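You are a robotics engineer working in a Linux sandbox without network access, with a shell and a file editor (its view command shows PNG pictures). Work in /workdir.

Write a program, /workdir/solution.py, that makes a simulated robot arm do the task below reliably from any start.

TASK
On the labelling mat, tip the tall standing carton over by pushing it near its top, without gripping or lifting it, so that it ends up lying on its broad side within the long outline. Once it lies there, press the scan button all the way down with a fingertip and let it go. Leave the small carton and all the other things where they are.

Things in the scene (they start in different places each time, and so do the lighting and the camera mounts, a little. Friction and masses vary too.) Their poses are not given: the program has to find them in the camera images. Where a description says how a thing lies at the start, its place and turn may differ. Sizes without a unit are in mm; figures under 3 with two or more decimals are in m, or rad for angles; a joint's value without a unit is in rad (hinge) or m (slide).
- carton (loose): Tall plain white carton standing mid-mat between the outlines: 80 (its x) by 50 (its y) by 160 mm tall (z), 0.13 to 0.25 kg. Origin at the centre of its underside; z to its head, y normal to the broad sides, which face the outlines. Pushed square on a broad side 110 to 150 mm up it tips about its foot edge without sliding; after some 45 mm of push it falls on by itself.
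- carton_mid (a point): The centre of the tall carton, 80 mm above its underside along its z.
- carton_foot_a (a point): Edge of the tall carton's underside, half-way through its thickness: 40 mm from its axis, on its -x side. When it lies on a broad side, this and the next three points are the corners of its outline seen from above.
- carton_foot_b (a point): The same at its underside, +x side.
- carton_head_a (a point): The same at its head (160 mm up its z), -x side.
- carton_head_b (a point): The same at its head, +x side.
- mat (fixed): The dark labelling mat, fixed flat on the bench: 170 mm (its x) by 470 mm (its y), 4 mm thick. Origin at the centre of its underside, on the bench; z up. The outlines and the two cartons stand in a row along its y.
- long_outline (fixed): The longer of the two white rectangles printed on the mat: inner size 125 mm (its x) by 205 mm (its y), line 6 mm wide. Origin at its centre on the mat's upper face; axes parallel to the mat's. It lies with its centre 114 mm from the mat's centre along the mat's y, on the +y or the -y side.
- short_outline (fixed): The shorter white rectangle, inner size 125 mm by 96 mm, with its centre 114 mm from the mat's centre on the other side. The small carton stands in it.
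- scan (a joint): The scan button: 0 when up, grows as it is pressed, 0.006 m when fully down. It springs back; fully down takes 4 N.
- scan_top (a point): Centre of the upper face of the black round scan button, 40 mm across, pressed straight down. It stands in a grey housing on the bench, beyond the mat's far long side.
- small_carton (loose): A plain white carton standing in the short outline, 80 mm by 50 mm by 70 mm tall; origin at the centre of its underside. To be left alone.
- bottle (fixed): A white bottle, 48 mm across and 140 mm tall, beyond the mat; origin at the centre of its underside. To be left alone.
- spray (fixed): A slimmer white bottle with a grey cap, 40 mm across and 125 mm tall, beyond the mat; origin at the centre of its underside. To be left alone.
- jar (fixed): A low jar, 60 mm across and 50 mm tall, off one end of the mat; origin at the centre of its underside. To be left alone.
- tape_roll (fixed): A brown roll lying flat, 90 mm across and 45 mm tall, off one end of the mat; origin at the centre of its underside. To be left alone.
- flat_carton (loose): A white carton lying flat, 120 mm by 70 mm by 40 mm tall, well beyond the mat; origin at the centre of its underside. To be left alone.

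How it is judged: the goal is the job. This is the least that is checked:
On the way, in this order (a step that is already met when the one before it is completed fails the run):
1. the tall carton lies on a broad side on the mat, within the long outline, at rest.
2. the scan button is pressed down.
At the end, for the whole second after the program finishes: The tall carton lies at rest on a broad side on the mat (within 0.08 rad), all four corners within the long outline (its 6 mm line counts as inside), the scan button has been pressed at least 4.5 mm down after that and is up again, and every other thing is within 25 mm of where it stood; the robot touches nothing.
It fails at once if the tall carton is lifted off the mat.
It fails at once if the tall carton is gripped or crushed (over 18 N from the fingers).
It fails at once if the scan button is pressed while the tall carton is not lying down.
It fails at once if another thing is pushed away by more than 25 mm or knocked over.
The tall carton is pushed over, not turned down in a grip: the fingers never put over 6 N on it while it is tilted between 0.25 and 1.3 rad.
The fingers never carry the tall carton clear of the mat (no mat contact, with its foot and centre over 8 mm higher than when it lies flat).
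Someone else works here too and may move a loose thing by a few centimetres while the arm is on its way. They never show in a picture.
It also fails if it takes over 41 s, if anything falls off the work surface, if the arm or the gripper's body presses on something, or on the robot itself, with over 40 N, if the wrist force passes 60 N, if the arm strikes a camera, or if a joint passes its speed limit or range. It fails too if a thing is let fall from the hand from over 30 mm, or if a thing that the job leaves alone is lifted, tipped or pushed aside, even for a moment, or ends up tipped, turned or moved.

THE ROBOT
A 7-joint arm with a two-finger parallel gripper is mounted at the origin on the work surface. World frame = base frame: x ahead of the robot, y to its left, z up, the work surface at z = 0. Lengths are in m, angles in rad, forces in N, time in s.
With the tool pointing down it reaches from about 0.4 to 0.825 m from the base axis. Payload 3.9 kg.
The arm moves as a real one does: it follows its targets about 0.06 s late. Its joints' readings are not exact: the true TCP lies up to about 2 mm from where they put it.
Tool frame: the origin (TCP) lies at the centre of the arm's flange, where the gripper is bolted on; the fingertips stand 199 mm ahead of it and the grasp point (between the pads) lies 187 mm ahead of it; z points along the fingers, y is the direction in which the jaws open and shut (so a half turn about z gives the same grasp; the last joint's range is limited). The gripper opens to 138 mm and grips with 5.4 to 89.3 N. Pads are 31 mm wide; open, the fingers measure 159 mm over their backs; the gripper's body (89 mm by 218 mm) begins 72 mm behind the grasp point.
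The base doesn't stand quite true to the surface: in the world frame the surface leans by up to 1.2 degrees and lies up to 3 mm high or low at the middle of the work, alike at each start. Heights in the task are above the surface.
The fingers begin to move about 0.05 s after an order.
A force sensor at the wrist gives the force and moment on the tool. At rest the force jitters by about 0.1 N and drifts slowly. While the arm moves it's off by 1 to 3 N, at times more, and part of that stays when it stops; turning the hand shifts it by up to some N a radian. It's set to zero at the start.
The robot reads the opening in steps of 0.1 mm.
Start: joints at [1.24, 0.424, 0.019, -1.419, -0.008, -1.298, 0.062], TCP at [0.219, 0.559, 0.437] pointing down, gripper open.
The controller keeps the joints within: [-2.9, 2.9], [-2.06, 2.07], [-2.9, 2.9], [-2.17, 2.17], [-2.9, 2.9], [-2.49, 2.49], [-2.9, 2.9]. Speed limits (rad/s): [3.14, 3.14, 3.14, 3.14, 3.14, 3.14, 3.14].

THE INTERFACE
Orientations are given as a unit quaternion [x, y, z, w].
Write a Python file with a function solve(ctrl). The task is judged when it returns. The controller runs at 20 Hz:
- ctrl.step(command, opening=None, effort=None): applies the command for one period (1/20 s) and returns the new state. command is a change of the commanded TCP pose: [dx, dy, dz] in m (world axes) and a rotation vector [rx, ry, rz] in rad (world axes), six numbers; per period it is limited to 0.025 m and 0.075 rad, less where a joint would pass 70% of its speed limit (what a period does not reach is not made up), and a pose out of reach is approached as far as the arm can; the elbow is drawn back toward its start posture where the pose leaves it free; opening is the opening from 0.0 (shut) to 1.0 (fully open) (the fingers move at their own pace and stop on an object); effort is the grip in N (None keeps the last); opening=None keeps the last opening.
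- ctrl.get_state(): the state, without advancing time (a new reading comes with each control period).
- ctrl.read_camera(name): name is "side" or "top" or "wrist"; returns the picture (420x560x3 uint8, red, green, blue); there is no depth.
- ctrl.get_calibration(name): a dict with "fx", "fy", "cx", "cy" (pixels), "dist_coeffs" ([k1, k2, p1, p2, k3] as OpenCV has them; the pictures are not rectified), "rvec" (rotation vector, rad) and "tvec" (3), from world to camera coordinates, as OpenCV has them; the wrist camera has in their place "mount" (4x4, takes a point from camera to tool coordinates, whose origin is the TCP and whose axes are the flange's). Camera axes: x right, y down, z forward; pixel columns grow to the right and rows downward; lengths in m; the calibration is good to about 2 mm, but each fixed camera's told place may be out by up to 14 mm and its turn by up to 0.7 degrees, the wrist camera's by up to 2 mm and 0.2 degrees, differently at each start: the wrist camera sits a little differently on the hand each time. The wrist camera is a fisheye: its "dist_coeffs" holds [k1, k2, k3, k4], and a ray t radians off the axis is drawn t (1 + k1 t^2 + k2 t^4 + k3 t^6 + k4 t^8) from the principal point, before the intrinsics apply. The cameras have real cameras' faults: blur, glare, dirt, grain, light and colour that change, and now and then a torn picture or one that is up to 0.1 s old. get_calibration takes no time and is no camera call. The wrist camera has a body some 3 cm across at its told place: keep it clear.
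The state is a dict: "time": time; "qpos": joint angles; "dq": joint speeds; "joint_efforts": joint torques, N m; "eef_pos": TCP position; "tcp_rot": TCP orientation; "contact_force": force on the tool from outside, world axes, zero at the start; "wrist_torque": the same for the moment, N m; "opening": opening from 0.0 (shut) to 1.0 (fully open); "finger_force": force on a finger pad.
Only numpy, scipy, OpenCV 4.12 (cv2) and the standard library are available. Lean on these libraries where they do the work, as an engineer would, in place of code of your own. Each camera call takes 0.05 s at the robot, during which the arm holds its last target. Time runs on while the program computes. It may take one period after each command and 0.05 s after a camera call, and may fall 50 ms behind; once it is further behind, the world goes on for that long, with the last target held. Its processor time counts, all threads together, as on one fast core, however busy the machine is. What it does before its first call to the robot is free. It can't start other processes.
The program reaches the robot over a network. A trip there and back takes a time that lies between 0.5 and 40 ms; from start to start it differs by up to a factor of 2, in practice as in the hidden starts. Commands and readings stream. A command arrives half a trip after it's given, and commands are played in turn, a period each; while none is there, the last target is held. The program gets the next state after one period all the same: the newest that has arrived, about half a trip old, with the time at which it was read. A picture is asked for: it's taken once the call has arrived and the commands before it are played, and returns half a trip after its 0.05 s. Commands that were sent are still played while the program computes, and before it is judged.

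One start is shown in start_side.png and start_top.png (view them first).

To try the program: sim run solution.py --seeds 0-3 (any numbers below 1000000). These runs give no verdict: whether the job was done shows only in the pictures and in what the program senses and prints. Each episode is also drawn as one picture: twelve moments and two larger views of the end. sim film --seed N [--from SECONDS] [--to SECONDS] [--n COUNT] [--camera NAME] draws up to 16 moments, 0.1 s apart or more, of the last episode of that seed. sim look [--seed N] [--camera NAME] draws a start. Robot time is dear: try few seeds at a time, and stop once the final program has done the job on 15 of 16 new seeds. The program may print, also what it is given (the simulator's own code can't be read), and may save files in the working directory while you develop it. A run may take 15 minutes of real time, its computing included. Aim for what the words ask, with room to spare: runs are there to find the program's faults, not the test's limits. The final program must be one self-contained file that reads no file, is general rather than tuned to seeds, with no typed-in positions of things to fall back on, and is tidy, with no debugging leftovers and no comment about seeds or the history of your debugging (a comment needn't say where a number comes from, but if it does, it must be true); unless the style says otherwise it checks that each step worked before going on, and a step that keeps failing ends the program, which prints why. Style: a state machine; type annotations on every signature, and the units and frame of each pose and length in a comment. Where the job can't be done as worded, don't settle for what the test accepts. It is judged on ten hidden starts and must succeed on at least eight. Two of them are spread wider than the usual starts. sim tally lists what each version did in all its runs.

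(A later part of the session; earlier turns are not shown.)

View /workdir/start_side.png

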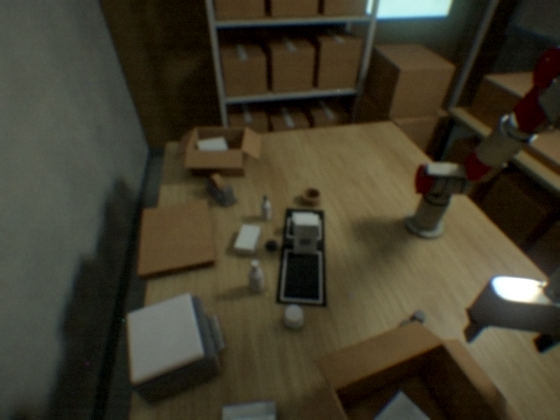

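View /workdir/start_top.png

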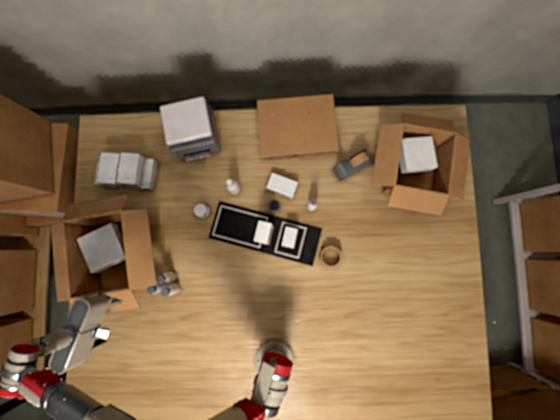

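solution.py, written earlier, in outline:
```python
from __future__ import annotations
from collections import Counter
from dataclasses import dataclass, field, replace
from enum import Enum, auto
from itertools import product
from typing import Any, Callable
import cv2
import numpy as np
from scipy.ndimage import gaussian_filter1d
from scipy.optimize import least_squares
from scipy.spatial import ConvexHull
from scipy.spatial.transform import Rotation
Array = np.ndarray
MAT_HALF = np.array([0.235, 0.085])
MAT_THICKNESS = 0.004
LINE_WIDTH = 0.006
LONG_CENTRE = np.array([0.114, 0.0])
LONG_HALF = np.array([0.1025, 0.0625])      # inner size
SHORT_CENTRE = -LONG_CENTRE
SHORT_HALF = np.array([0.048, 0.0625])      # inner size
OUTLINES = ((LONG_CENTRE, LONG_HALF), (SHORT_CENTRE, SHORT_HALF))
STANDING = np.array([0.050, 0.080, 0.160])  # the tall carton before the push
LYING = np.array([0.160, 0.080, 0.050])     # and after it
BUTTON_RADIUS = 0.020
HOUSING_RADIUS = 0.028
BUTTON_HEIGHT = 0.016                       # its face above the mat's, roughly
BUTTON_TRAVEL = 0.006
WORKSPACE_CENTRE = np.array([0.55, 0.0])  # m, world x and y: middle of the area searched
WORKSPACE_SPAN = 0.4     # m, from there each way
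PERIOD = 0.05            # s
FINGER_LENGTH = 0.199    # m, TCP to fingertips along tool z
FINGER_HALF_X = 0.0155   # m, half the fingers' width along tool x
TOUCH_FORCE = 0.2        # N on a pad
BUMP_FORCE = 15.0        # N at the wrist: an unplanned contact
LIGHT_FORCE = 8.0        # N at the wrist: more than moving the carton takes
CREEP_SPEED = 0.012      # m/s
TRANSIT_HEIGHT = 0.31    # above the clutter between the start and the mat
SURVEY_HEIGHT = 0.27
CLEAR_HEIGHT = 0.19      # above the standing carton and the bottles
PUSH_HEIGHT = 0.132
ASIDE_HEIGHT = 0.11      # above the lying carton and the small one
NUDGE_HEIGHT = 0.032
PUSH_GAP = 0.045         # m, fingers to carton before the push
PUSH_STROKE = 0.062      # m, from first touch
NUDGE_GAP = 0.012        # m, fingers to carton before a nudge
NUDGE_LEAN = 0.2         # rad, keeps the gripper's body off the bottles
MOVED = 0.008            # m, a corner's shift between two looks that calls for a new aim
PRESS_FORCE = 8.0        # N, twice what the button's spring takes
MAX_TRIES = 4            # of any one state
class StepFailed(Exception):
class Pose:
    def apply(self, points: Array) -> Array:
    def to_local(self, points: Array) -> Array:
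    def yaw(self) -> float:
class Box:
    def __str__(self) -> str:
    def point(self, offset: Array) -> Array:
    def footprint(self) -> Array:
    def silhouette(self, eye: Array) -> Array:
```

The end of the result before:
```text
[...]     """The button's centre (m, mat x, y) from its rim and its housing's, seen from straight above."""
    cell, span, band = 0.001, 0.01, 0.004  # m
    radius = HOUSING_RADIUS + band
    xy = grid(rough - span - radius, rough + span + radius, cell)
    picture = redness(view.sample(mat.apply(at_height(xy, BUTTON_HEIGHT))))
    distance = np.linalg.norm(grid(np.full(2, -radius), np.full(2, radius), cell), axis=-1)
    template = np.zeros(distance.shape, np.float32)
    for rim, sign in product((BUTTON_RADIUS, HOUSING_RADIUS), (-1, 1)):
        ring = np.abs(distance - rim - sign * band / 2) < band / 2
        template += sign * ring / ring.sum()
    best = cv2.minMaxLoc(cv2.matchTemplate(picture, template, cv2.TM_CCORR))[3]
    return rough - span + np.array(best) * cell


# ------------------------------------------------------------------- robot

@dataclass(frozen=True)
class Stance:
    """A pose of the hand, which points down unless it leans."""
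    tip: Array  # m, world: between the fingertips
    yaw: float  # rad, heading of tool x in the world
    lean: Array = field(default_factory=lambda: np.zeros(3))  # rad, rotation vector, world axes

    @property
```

```bash
cd /workdir; sim run solution.py --seeds 1000-1007
```

```text
seed 1000: ran (25.17 s, 0.44 s of it while the program computed)
  peaks (forces smoothed over 0.04 s; joint_speed as a share of its limit): {'wrist_N': 12.73, 'joint_speed': 0.27}
  printed:
    [ 6.4 s] the carton stands at (-3, 9) mm on the mat, turned -2 deg
    [11.8 s] pushed with at most 0.3 N on a pad
    [13.6 s] the carton lies at (102, 6) mm on the mat, turned -2 deg, 9 mm clear of the line
    [22.5 s] the button went down 5.9 mm and came up 6.7 mm
    [23.9 s] done
seed 1001: ran (22.17 s, 0.45 s of it while the program computed)
  peaks (forces smoothed over 0.04 s; joint_speed as a share of its limit): {'wrist_N': 14.44, 'joint_speed': 0.23}
  printed:
    [ 5.9 s] the carton stands at (-1, -3) mm on the mat, turned -1 deg
    [10.2 s] pushed with at most 0.3 N on a pad
    [11.4 s] the carton lies at (103, -2) mm on the mat, turned -1 deg, 11 mm clear of the line
    [19.5 s] the button went down 6.1 mm and came up 6.9 mm
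    [20.9 s] done
seed 1002: ran (26.11 s, 0.44 s of it while the program computed)
  peaks (forces smoothed over 0.04 s; joint_speed as a share of its limit): {'wrist_N': 10.11, 'joint_speed': 0.34}
  printed:
    [ 6.4 s] the carton stands at (-3, -10) mm on the mat, turned -3 deg
    [11.1 s] pushed with at most 0.2 N on a pad
    [12.4 s] the carton lies at (104, -12) mm on the mat, turned -3 deg, 6 mm clear of the line
    [23.4 s] the button went down 6.2 mm and came up 6.5 mm
    [24.8 s] done
seed 1003: ran (23.62 s, 0.44 s of it while the program computed)
  peaks (forces smoothed over 0.04 s; joint_speed as a share of its limit): {'wrist_N': 10.86, 'joint_speed': 0.26}
  printed:
    [ 6.0 s] the carton stands at (2, 7) mm on the mat, turned 0 deg
    [10.3 s] pushed with at most 0.4 N on a pad
    [11.7 s] the carton lies at (106, 8) mm on the mat, turned 0 deg, 14 mm clear of the line
    [21.0 s] the button went down 6.2 mm and came up 7.1 mm
    [22.3 s] done
seed 1004: ran (22.92 s, 0.46 s of it while the program computed)
  peaks (forces smoothed over 0.04 s; joint_speed as a share of its limit): {'wrist_N': 13.22, 'joint_speed': 0.35}
  printed:
    [ 6.0 s] the carton stands at (3, -2) mm on the mat, turned 1 deg
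    [10.3 s] pushed with at most 0.3 N on a pad
    [11.6 s] the carton lies at (103, 5) mm on the mat, turned 2 deg, 10 mm clear of the line
    [20.3 s] the button went down 6.0 mm and came up 7.5 mm
    [21.6 s] done
seed 1005: ran (22.67 s, 0.45 s of it while the program computed)
  peaks (forces smoothed over 0.04 s; joint_speed as a share of its limit): {'wrist_N': 11.4, 'joint_speed': 0.39}
  printed:
    [ 6.0 s] the carton stands at (-1, -2) mm on the mat, turned 2 deg
    [10.2 s] pushed with at most 0.2 N on a pad
    [11.5 s] the carton lies at (103, 3) mm on the mat, turned 2 deg, 10 mm clear of the line
    [20.0 s] the button went down 5.9 mm and came up 7.3 mm
    [21.4 s] done
seed 1006: ran (26.16 s, 0.69 s of it while the program computed)
  peaks (forces smoothed over 0.04 s; joint_speed as a share of its limit): {'wrist_N': 2.11, 'joint_speed': 0.49}
  printed:
    [ 6.4 s] the carton stands at (-4, 1) mm on the mat, turned -1 deg
    [10.9 s] pushed with at most 0.2 N on a pad
    [13.7 s] INSPECT failed: the arm does not reach its target
    [16.2 s] SURVEY failed: the long outline is at the mat's other end
    [20.6 s] the carton stands at (34, -18) mm on the mat, turned 0 deg
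    [22.5 s] LINE_UP failed: the carton is not where it stood
    [24.6 s] SURVEY failed: only 28% of the outlines match the picture
    [24.8 s] giving up after 4 tries of SURVEY: only 28% of the outlines match the picture
seed 1007: ran (21.76 s, 0.43 s of it while the program computed)
  peaks (forces smoothed over 0.04 s; joint_speed as a share of its limit): {'wrist_N': 11.08, 'joint_speed': 0.3}
  printed:
    [ 5.4 s] the carton stands at (2, -3) mm on the mat, turned 1 deg
    [ 9.6 s] pushed with at most 0.3 N on a pad
    [10.9 s] the carton lies at (108, 1) mm on the mat, turned 1 deg, 16 mm clear of the line
    [19.1 s] the button went down 5.9 mm and came up 7.0 mm
    [20.4 s] done
seed 1000 drawn, picture: /workdir/pics/film_23_1000.png
seed 1001 drawn, picture: /workdir/pics/film_23_1001.png
seed 1002 drawn, picture: /workdir/pics/film_23_1002.png
seed 1003 drawn, picture: /workdir/pics/film_23_1003.png
seed 1004 drawn, picture: /workdir/pics/film_23_1004.png
seed 1005 drawn, picture: /workdir/pics/film_23_1005.png
seed 1006 drawn, picture: /workdir/pics/film_23_1006.png
seed 1007 drawn, picture: /workdir/pics/film_23_1007.png
8 run
```

```bash
cd /workdir; cat solution.py rec.py > dev.py; sim run dev.py --seeds 1006; python3 - <<'E'
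from solution import *
import pickle,glob,os
np.set_printoptions(precision=1,suppress=True,linewidth=170)
f=sorted(glob.glob('d/r_*'),key=os.path.getmtime)[-1]
S,P=pickle.load(open(f,'rb'))
cmd=np.cumsum([c for c,s in S],0); cmd[:,:3]+=S[0][1]['eef_pos']
for k,(c,s) in enumerate(S):
    if 10.5<s['time']<14.2:
        T=Pose(s['eef_pos'],Rotation.from_quat(s['tcp_rot']))
        print(round(s['time'],2),cmd[k]*1e3,s['eef_pos']*1e3,T.apply(np.array([0,0,.199]))*1e3,round(T.yaw*1e3),np.array2string(s['qpos'],precision=3))
cv2.imwrite('m.png',np.vstack([np.hstack([p[2][...,::-1] for p in (P+P)[i:i+3]]) for i in (0,3)]))
E
```

View /workdir/pics/film_23_1006.png

View /workdir/m.png

```text
seed 1006: ran (26.16 s, 0.69 s of it while the program computed)
  peaks (forces smoothed over 0.04 s; joint_speed as a share of its limit): {'wrist_N': 2.11, 'joint_speed': 0.49}
  printed:
    [ 6.4 s] the carton stands at (-4, 1) mm on the mat, turned -1 deg
    [10.9 s] pushed with at most 0.2 N on a pad
    [13.7 s] INSPECT failed: the arm does not reach its target
    [16.2 s] SURVEY failed: the long outline is at the mat's other end
    [20.6 s] the carton stands at (34, -18) mm on the mat, turned 0 deg
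    [22.5 s] LINE_UP failed: the carton is not where it stood
    [24.6 s] SURVEY failed: only 28% of the outlines match the picture
    [24.8 s] giving up after 4 tries of SURVEY: only 28% of the outlines match the picture
    d/r_08919_456.pkl
seed 1006 drawn, picture: /workdir/pics/film_24_1006.png
1 run
10.53 [  476.     69.    337.2    -0.1     0.5 -3009.6] [482.1  66.9 337.7] [482.   66.8 138.7] -1813 [ 0.316  0.33  -0.14  -1.845  0.054 -0.971  1.966]
10.57 [  475.8    68.3   337.2    -0.1     0.5 -3009.6] [481.8  65.5 337.8] [481.7  65.4 138.8] -1814 [ 0.313  0.329 -0.14  -1.846  0.054 -0.971  1.965]
10.62 [  475.7    67.7   337.2    -0.1     0.5 -3009.6] [481.6  64.4 337.8] [481.4  64.2 138.8] -1814 [ 0.311  0.329 -0.139 -1.847  0.053 -0.971  1.963]
10.68 [  475.6    67.4   337.2    -0.1     0.5 -3009.6] [481.4  63.8 337.7] [481.1  63.6 138.7] -1814 [ 0.309  0.328 -0.138 -1.848  0.053 -0.971  1.963]
10.72 [  475.6    67.3   337.2    -0.1     0.5 -3009.6] [481.3  63.6 337.7] [481.1  63.4 138.7] -1814 [ 0.307  0.328 -0.137 -1.848  0.052 -0.971  1.962]
10.78 [  475.6    67.3   337.2    -0.1     0.5 -3009.6] [481.3  63.7 337.7] [481.1  63.6 138.7] -1813 [ 0.306  0.327 -0.135 -1.848  0.052 -0.97   1.962]
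10.82 [  475.6    67.3   337.2    -0.1     0.5 -3009.6] [481.3  63.9 337.7] [481.2  63.8 138.7] -1812 [ 0.306  0.327 -0.134 -1.849  0.052 -0.97   1.962]
10.88 [  475.6    67.3   337.2    -0.1     0.5 -3009.6] [481.3  64.2 337.6] [481.2  64.1 138.6] -1811 [ 0.305  0.327 -0.132 -1.849  0.051 -0.97   1.962]
10.93 [  475.6    67.3   337.2    -0.1     0.5 -3009.6] [481.3  64.5 337.6] [481.2  64.4 138.6] -1810 [ 0.305  0.327 -0.131 -1.849  0.051 -0.97   1.962]
10.97 [  475.2    67.    337.9    -0.1     0.5 -3009.5] [481.3  64.7 337.6] [481.2  64.7 138.6] -1810 [ 0.304  0.326 -0.129 -1.849  0.05  -0.97   1.963]
11.03 [  474.1    66.3   340.     -0.1     0.5 -3009. ] [481.2  64.5 337.9] [481.1  64.5 138.9] -1810 [ 0.303  0.326 -0.128 -1.85   0.05  -0.97   1.963]
11.07 [  472.3    65.    343.4    -0.1     0.5 -3008.3] [480.7  64.1 339.3] [481.   64.1 140.3] -1810 [ 0.302  0.322 -0.128 -1.85   0.049 -0.97   1.963]
11.12 [  470.     63.3   347.9    -0.1     0.5 -3007.4] [479.6  63.1 342.2] [480.6  63.2 143.2] -1811 [ 0.3    0.316 -0.128 -1.851  0.048 -0.973  1.963]
11.18 [  467.2    61.3   353.3    -0.1     0.5 -3006.2] [477.9  61.6 346.5] [479.3  61.8 147.5] -1810 [ 0.299  0.307 -0.128 -1.851  0.046 -0.98   1.961]
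11.22 [  464.     59.1   359.3    -0.1     0.5 -3005. ] [474.9  59.9 351.8] [476.   60.1 152.8] -1808 [ 0.297  0.296 -0.128 -1.851  0.044 -0.992  1.959]
11.28 [  460.7    56.7   365.7    -0.1     0.5 -3003.6] [471.5  58.1 357.8] [472.1  58.3 158.9] -1806 [ 0.295  0.283 -0.128 -1.851  0.043 -1.007  1.956]
11.32 [  457.4    54.4   372.     -0.1     0.5 -3002.3] [468.   56.2 364.2] [468.5  56.4 165.2] -1803 [ 0.293  0.269 -0.128 -1.851  0.041 -1.021  1.952]
11.38 [  454.3    52.1   378.     -0.1     0.5 -3001. ] [464.5  54.2 370.6] [464.8  54.5 171.6] -1801 [ 0.292  0.256 -0.128 -1.851  0.039 -1.035  1.949]
11.43 [  451.5    50.1   383.4    -0.1     0.5 -2999.9] [460.9  51.9 376.6] [461.1  52.2 177.6] -1800 [ 0.29   0.243 -0.129 -1.851  0.037 -1.049  1.946]
11.47 [  449.2    48.4   387.9    -0.1     0.5 -2998.9] [457.5  49.2 382.1] [457.4  49.4 183.1] -1799 [ 0.288  0.231 -0.131 -1.851  0.035 -1.062  1.943]
11.53 [  447.4    47.2   391.3    -0.1     0.5 -2998.2] [454.3  46.9 386.6] [453.4  46.8 187.6] -1799 [ 0.286  0.221 -0.132 -1.851  0.033 -1.076  1.94 ]
11.57 [  446.3    46.4   393.4    -0.1     0.5 -2997.7] [451.7  45.  390. ] [450.4  44.9 191. ] -1799 [ 0.284  0.214 -0.133 -1.851  0.032 -1.085  1.938]
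11.62 [  445.9    46.1   394.1    -0.1     0.5 -2997.6] [450.7  43.9 392.5] [449.7  43.8 193.5] -1799 [ 0.283  0.209 -0.134 -1.851  0.031 -1.089  1.937]
11.68 [  445.9    46.1   394.1    -0.1     0.5 -2997.6] [449.9  43.3 393.5] [448.8  43.2 194.5] -1799 [ 0.282  0.206 -0.133 -1.851  0.031 -1.092  1.936]
11.72 [  445.9    46.1   394.1    -0.1     0.5 -2997.6] [450.   42.9 393.5] [448.9  42.8 194.5] -1800 [ 0.281  0.206 -0.133 -1.851  0.031 -1.092  1.936]
11.78 [  445.9    46.1   394.1    -0.1     0.5 -2997.6] [450.1  42.5 393.4] [449.1  42.4 194.4] -1801 [ 0.28   0.206 -0.133 -1.851  0.031 -1.091  1.936]
11.82 [  445.9    46.1   394.1    -0.1     0.5 -2997.6] [450.1  42.1 393.5] [449.1  41.9 194.5] -1801 [ 0.28   0.206 -0.133 -1.851  0.03  -1.092  1.936]
11.88 [  445.9    46.1   394.1    -0.1     0.5 -2997.6] [450.1  41.8 393.4] [449.1  41.5 194.4] -1802 [ 0.279  0.206 -0.133 -1.851  0.03  -1.092  1.936]
11.93 [  445.9    46.1   394.1    -0.1     0.5 -2997.6] [450.1  41.4 393.5] [449.1  41.1 194.5] -1803 [ 0.278  0.206 -0.133 -1.851  0.03  -1.092  1.936]
11.97 [  445.9    46.1   394.1    -0.1     0.5 -2997.6] [450.3  41.5 393.5] [449.2  41.1 194.5] -1802 [ 0.277  0.206 -0.132 -1.851  0.029 -1.092  1.936]
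12.03 [  445.9    46.1   394.1    -0.1     0.5 -2997.6] [450.3  41.8 393.4] [449.2  41.6 194.4] -1801 [ 0.277  0.206 -0.131 -1.851  0.029 -1.092  1.936]
12.07 [  446.     46.2   394.1    -0.      0.3 -2997.5] [450.4  42.3 393.4] [449.3  42.1 194.4] -1801 [ 0.276  0.206 -0.129 -1.851  0.029 -1.092  1.937]
12.12 [  446.2    46.3   394.3     0.1    -0.3 -2997.4] [450.4  42.6 393.4] [449.3  42.4 194.4] -1801 [ 0.275  0.206 -0.128 -1.851  0.029 -1.092  1.937]
12.18 [  446.4    46.6   394.5     0.3    -1.1 -2997.1] [451.   42.9 393.8] [450.2  42.7 194.8] -1800 [ 0.275  0.206 -0.126 -1.85   0.029 -1.092  1.938]
12.22 [  446.8    46.9   394.8     0.6    -2.1 -2996.8] [451.6  43.2 394.3] [451.3  43.1 195.3] -1800 [ 0.274  0.206 -0.125 -1.848  0.028 -1.091  1.938]
12.28 [  447.1    47.2   395.      0.8    -3.2 -2996.5] [452.1  43.7 394.6] [452.   43.6 195.6] -1799 [ 0.274  0.206 -0.124 -1.847  0.028 -1.09   1.939]
12.32 [  447.3    47.4   395.2     1.     -4.  -2996.2] [452.5  44.1 394.9] [452.7  44.1 195.9] -1799 [ 0.273  0.206 -0.122 -1.846  0.028 -1.09   1.939]
12.38 [  447.5    47.6   395.4     1.2    -4.6 -2996. ] [452.9  44.4 395.2] [453.4  44.6 196.2] -1798 [ 0.273  0.206 -0.121 -1.846  0.028 -1.089  1.94 ]
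12.43 [  447.6    47.7   395.4     1.2    -4.8 -2995.9] [453.2  44.7 395.3] [453.8  44.9 196.3] -1798 [ 0.272  0.206 -0.12  -1.845  0.028 -1.089  1.94 ]
12.47 [  447.6    47.7   395.4     1.2    -4.8 -2995.9] [453.4  44.9 395.4] [454.1  45.  196.4] -1798 [ 0.272  0.206 -0.119 -1.845  0.028 -1.089  1.94 ]
12.53 [  447.6    47.7   395.4     1.2    -4.8 -2995.9] [453.4  44.9 395.4] [454.1  45.1 196.4] -1798 [ 0.271  0.206 -0.118 -1.845  0.028 -1.089  1.941]
12.57 [  447.6    47.7   395.4     1.2    -4.8 -2995.9] [453.5  44.9 395.4] [454.2  45.1 196.4] -1798 [ 0.271  0.206 -0.118 -1.845  0.027 -1.089  1.941]
12.62 [  447.6    47.7   395.4     1.2    -4.8 -2995.9] [453.5  44.9 395.6] [454.3  45.1 196.6] -1798 [ 0.27   0.206 -0.117 -1.845  0.027 -1.089  1.941]
12.68 [  447.6    47.7   395.4     1.2    -4.8 -2995.9] [453.5  44.9 395.7] [454.4  45.1 196.8] -1798 [ 0.269  0.205 -0.116 -1.845  0.027 -1.089  1.941]
12.72 [  447.5    47.6   395.4     1.2    -4.6 -2996. ] [453.5  44.9 395.8] [454.4  45.1 196.8] -1798 [ 0.269  0.205 -0.116 -1.845  0.027 -1.089  1.941]
12.78 [  447.4    47.4   395.3     1.1    -4.2 -2996.2] [453.5  44.9 395.9] [454.5  45.1 196.9] -1798 [ 0.268  0.205 -0.115 -1.845  0.027 -1.089  1.941]
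12.82 [  447.1    47.2   395.1     0.9    -3.4 -2996.5] [453.5  44.8 396. ] [454.5  45.  197. ] -1798 [ 0.268  0.205 -0.114 -1.845  0.027 -1.089  1.942]
12.88 [  446.8    46.9   394.9     0.7    -2.6 -2996.8] [453.5  44.6 396.1] [454.6  44.9 197.1] -1798 [ 0.267  0.204 -0.114 -1.845  0.026 -1.089  1.942]
12.93 [  446.5    46.6   394.7     0.5    -1.7 -2997.2] [453.5  44.4 396.2] [454.6  44.6 197.2] -1799 [ 0.266  0.204 -0.114 -1.845  0.026 -1.089  1.942]
12.97 [  446.3    46.4   394.6     0.3    -1.  -2997.4] [453.6  44.1 396.3] [454.7  44.4 197.3] -1799 [ 0.265  0.204 -0.113 -1.845  0.026 -1.089  1.942]
13.03 [  446.1    46.2   394.5     0.2    -0.5 -2997.6] [453.6  43.9 396.4] [454.7  44.1 197.4] -1799 [ 0.265  0.204 -0.113 -1.845  0.026 -1.089  1.942]
13.07 [  446.1    46.2   394.4     0.2    -0.4 -2997.7] [453.6  43.8 396.5] [454.8  44.  197.5] -1800 [ 0.264  0.203 -0.112 -1.845  0.026 -1.089  1.942]
13.12 [  446.1    46.2   394.4     0.2    -0.4 -2997.7] [453.6  43.7 396.5] [454.8  43.9 197.5] -1800 [ 0.263  0.203 -0.112 -1.845  0.026 -1.089  1.942]
13.18 [  446.1    46.2   394.4     0.2    -0.4 -2997.7] [453.6  43.7 396.6] [454.9  43.9 197.6] -1799 [ 0.263  0.203 -0.111 -1.845  0.025 -1.089  1.942]
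13.22 [  446.1    46.2   394.4     0.2    -0.4 -2997.7] [453.7  43.7 396.6] [454.9  43.9 197.6] -1800 [ 0.262  0.203 -0.111 -1.845  0.025 -1.089  1.942]
13.28 [  446.1    46.2   394.4     0.2    -0.4 -2997.7] [453.7  43.7 396.6] [455.   43.9 197.6] -1800 [ 0.262  0.203 -0.11  -1.845  0.025 -1.089  1.942]
13.32 [  446.1    46.2   394.4     0.2    -0.4 -2997.7] [453.5  43.7 396.3] [454.8  43.9 197.3] -1800 [ 0.262  0.203 -0.11  -1.846  0.025 -1.088  1.942]
13.38 [  446.     46.2   394.4     0.2    -0.1 -2997.7] [453.   43.6 395.9] [453.9  43.8 196.9] -1800 [ 0.261  0.203 -0.109 -1.847  0.025 -1.089  1.942]
13.43 [  445.8    46.1   394.2     0.      0.6 -2997.7] [452.7  43.6 395.6] [453.4  43.7 196.6] -1800 [ 0.261  0.203 -0.109 -1.848  0.025 -1.089  1.942]
13.47 [  445.6    46.1   393.9    -0.1     1.6 -2997.7] [452.5  43.5 395.3] [453.   43.6 196.3] -1800 [ 0.26   0.203 -0.108 -1.849  0.025 -1.089  1.943]
13.53 [  445.3    46.    393.6    -0.3     2.8 -2997.8] [452.1  43.4 394.9] [452.3  43.5 195.9] -1800 [ 0.26   0.203 -0.108 -1.85   0.024 -1.089  1.943]
13.57 [  445.     46.    393.3    -0.5     4.  -2997.8] [451.6  43.4 394.4] [451.5  43.3 195.4] -1800 [ 0.259  0.203 -0.107 -1.851  0.024 -1.09   1.943]
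13.62 [  444.7    45.9   393.1    -0.7     5.1 -2997.8] [451.2  43.3 394.1] [450.8  43.2 195.1] -1800 [ 0.259  0.203 -0.107 -1.852  0.024 -1.09   1.943]
13.68 [  444.6    45.9   392.9    -0.8     5.7 -2997.8] [450.9  43.2 393.7] [450.1  43.1 194.7] -1800 [ 0.259  0.203 -0.106 -1.853  0.024 -1.091  1.943]
13.72 [  444.5    45.9   392.8    -0.8     6.  -2997.8] [450.6  43.2 393.4] [449.7  43.  194.4] -1800 [ 0.258  0.203 -0.106 -1.854  0.024 -1.091  1.943]
13.78 [  444.5    45.9   392.8    -0.8     6.  -2997.8] [450.5  43.1 393.3] [449.4  43.  194.3] -1800 [ 0.258  0.203 -0.105 -1.854  0.024 -1.091  1.943]
13.82 [  444.5    45.9   392.8    -0.8     6.  -2997.8] [450.5  43.1 393.2] [449.3  43.  194.2] -1800 [ 0.257  0.203 -0.105 -1.854  0.024 -1.091  1.943]
13.88 [  444.5    45.9   392.8    -0.8     6.  -2997.8] [450.5  43.1 393.2] [449.3  43.  194.2] -1800 [ 0.257  0.203 -0.104 -1.855  0.024 -1.091  1.943]
13.93 [  444.5    45.9   392.8    -0.8     6.  -2997.8] [450.5  43.1 393.1] [449.3  43.  194.1] -1800 [ 0.257  0.203 -0.104 -1.855  0.024 -1.091  1.944]
13.97 [  444.7    46.5   393.4    -0.8     6.  -2997.8] [450.5  43.1 393.1] [449.2  42.9 194.1] -1800 [ 0.256  0.203 -0.104 -1.855  0.023 -1.092  1.944]
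14.03 [  445.1    48.3   395.     -0.8     6.  -2997.8] [450.3  43.3 393.3] [448.9  43.1 194.3] -1800 [ 0.256  0.202 -0.103 -1.855  0.023 -1.093  1.945]
14.07 [  445.8    51.3   397.6    -0.8     6.  -2997.8] [449.8  43.9 393.6] [448.1  43.6 194.6] -1802 [ 0.256  0.202 -0.101 -1.855  0.023 -1.095  1.949]
14.12 [  446.7    55.4   401.2    -0.8     6.  -2997.8] [449.2  44.9 394.2] [446.6  44.5 195.2] -1805 [ 0.257  0.201 -0.099 -1.854  0.022 -1.101  1.955]
14.18 [  447.9    60.5   405.7    -0.8     6.  -2997.8] [449.4  46.5 396.8] [446.   46.  197.9] -1810 [ 0.257  0.199 -0.095 -1.848  0.021 -1.113  1.964]
```

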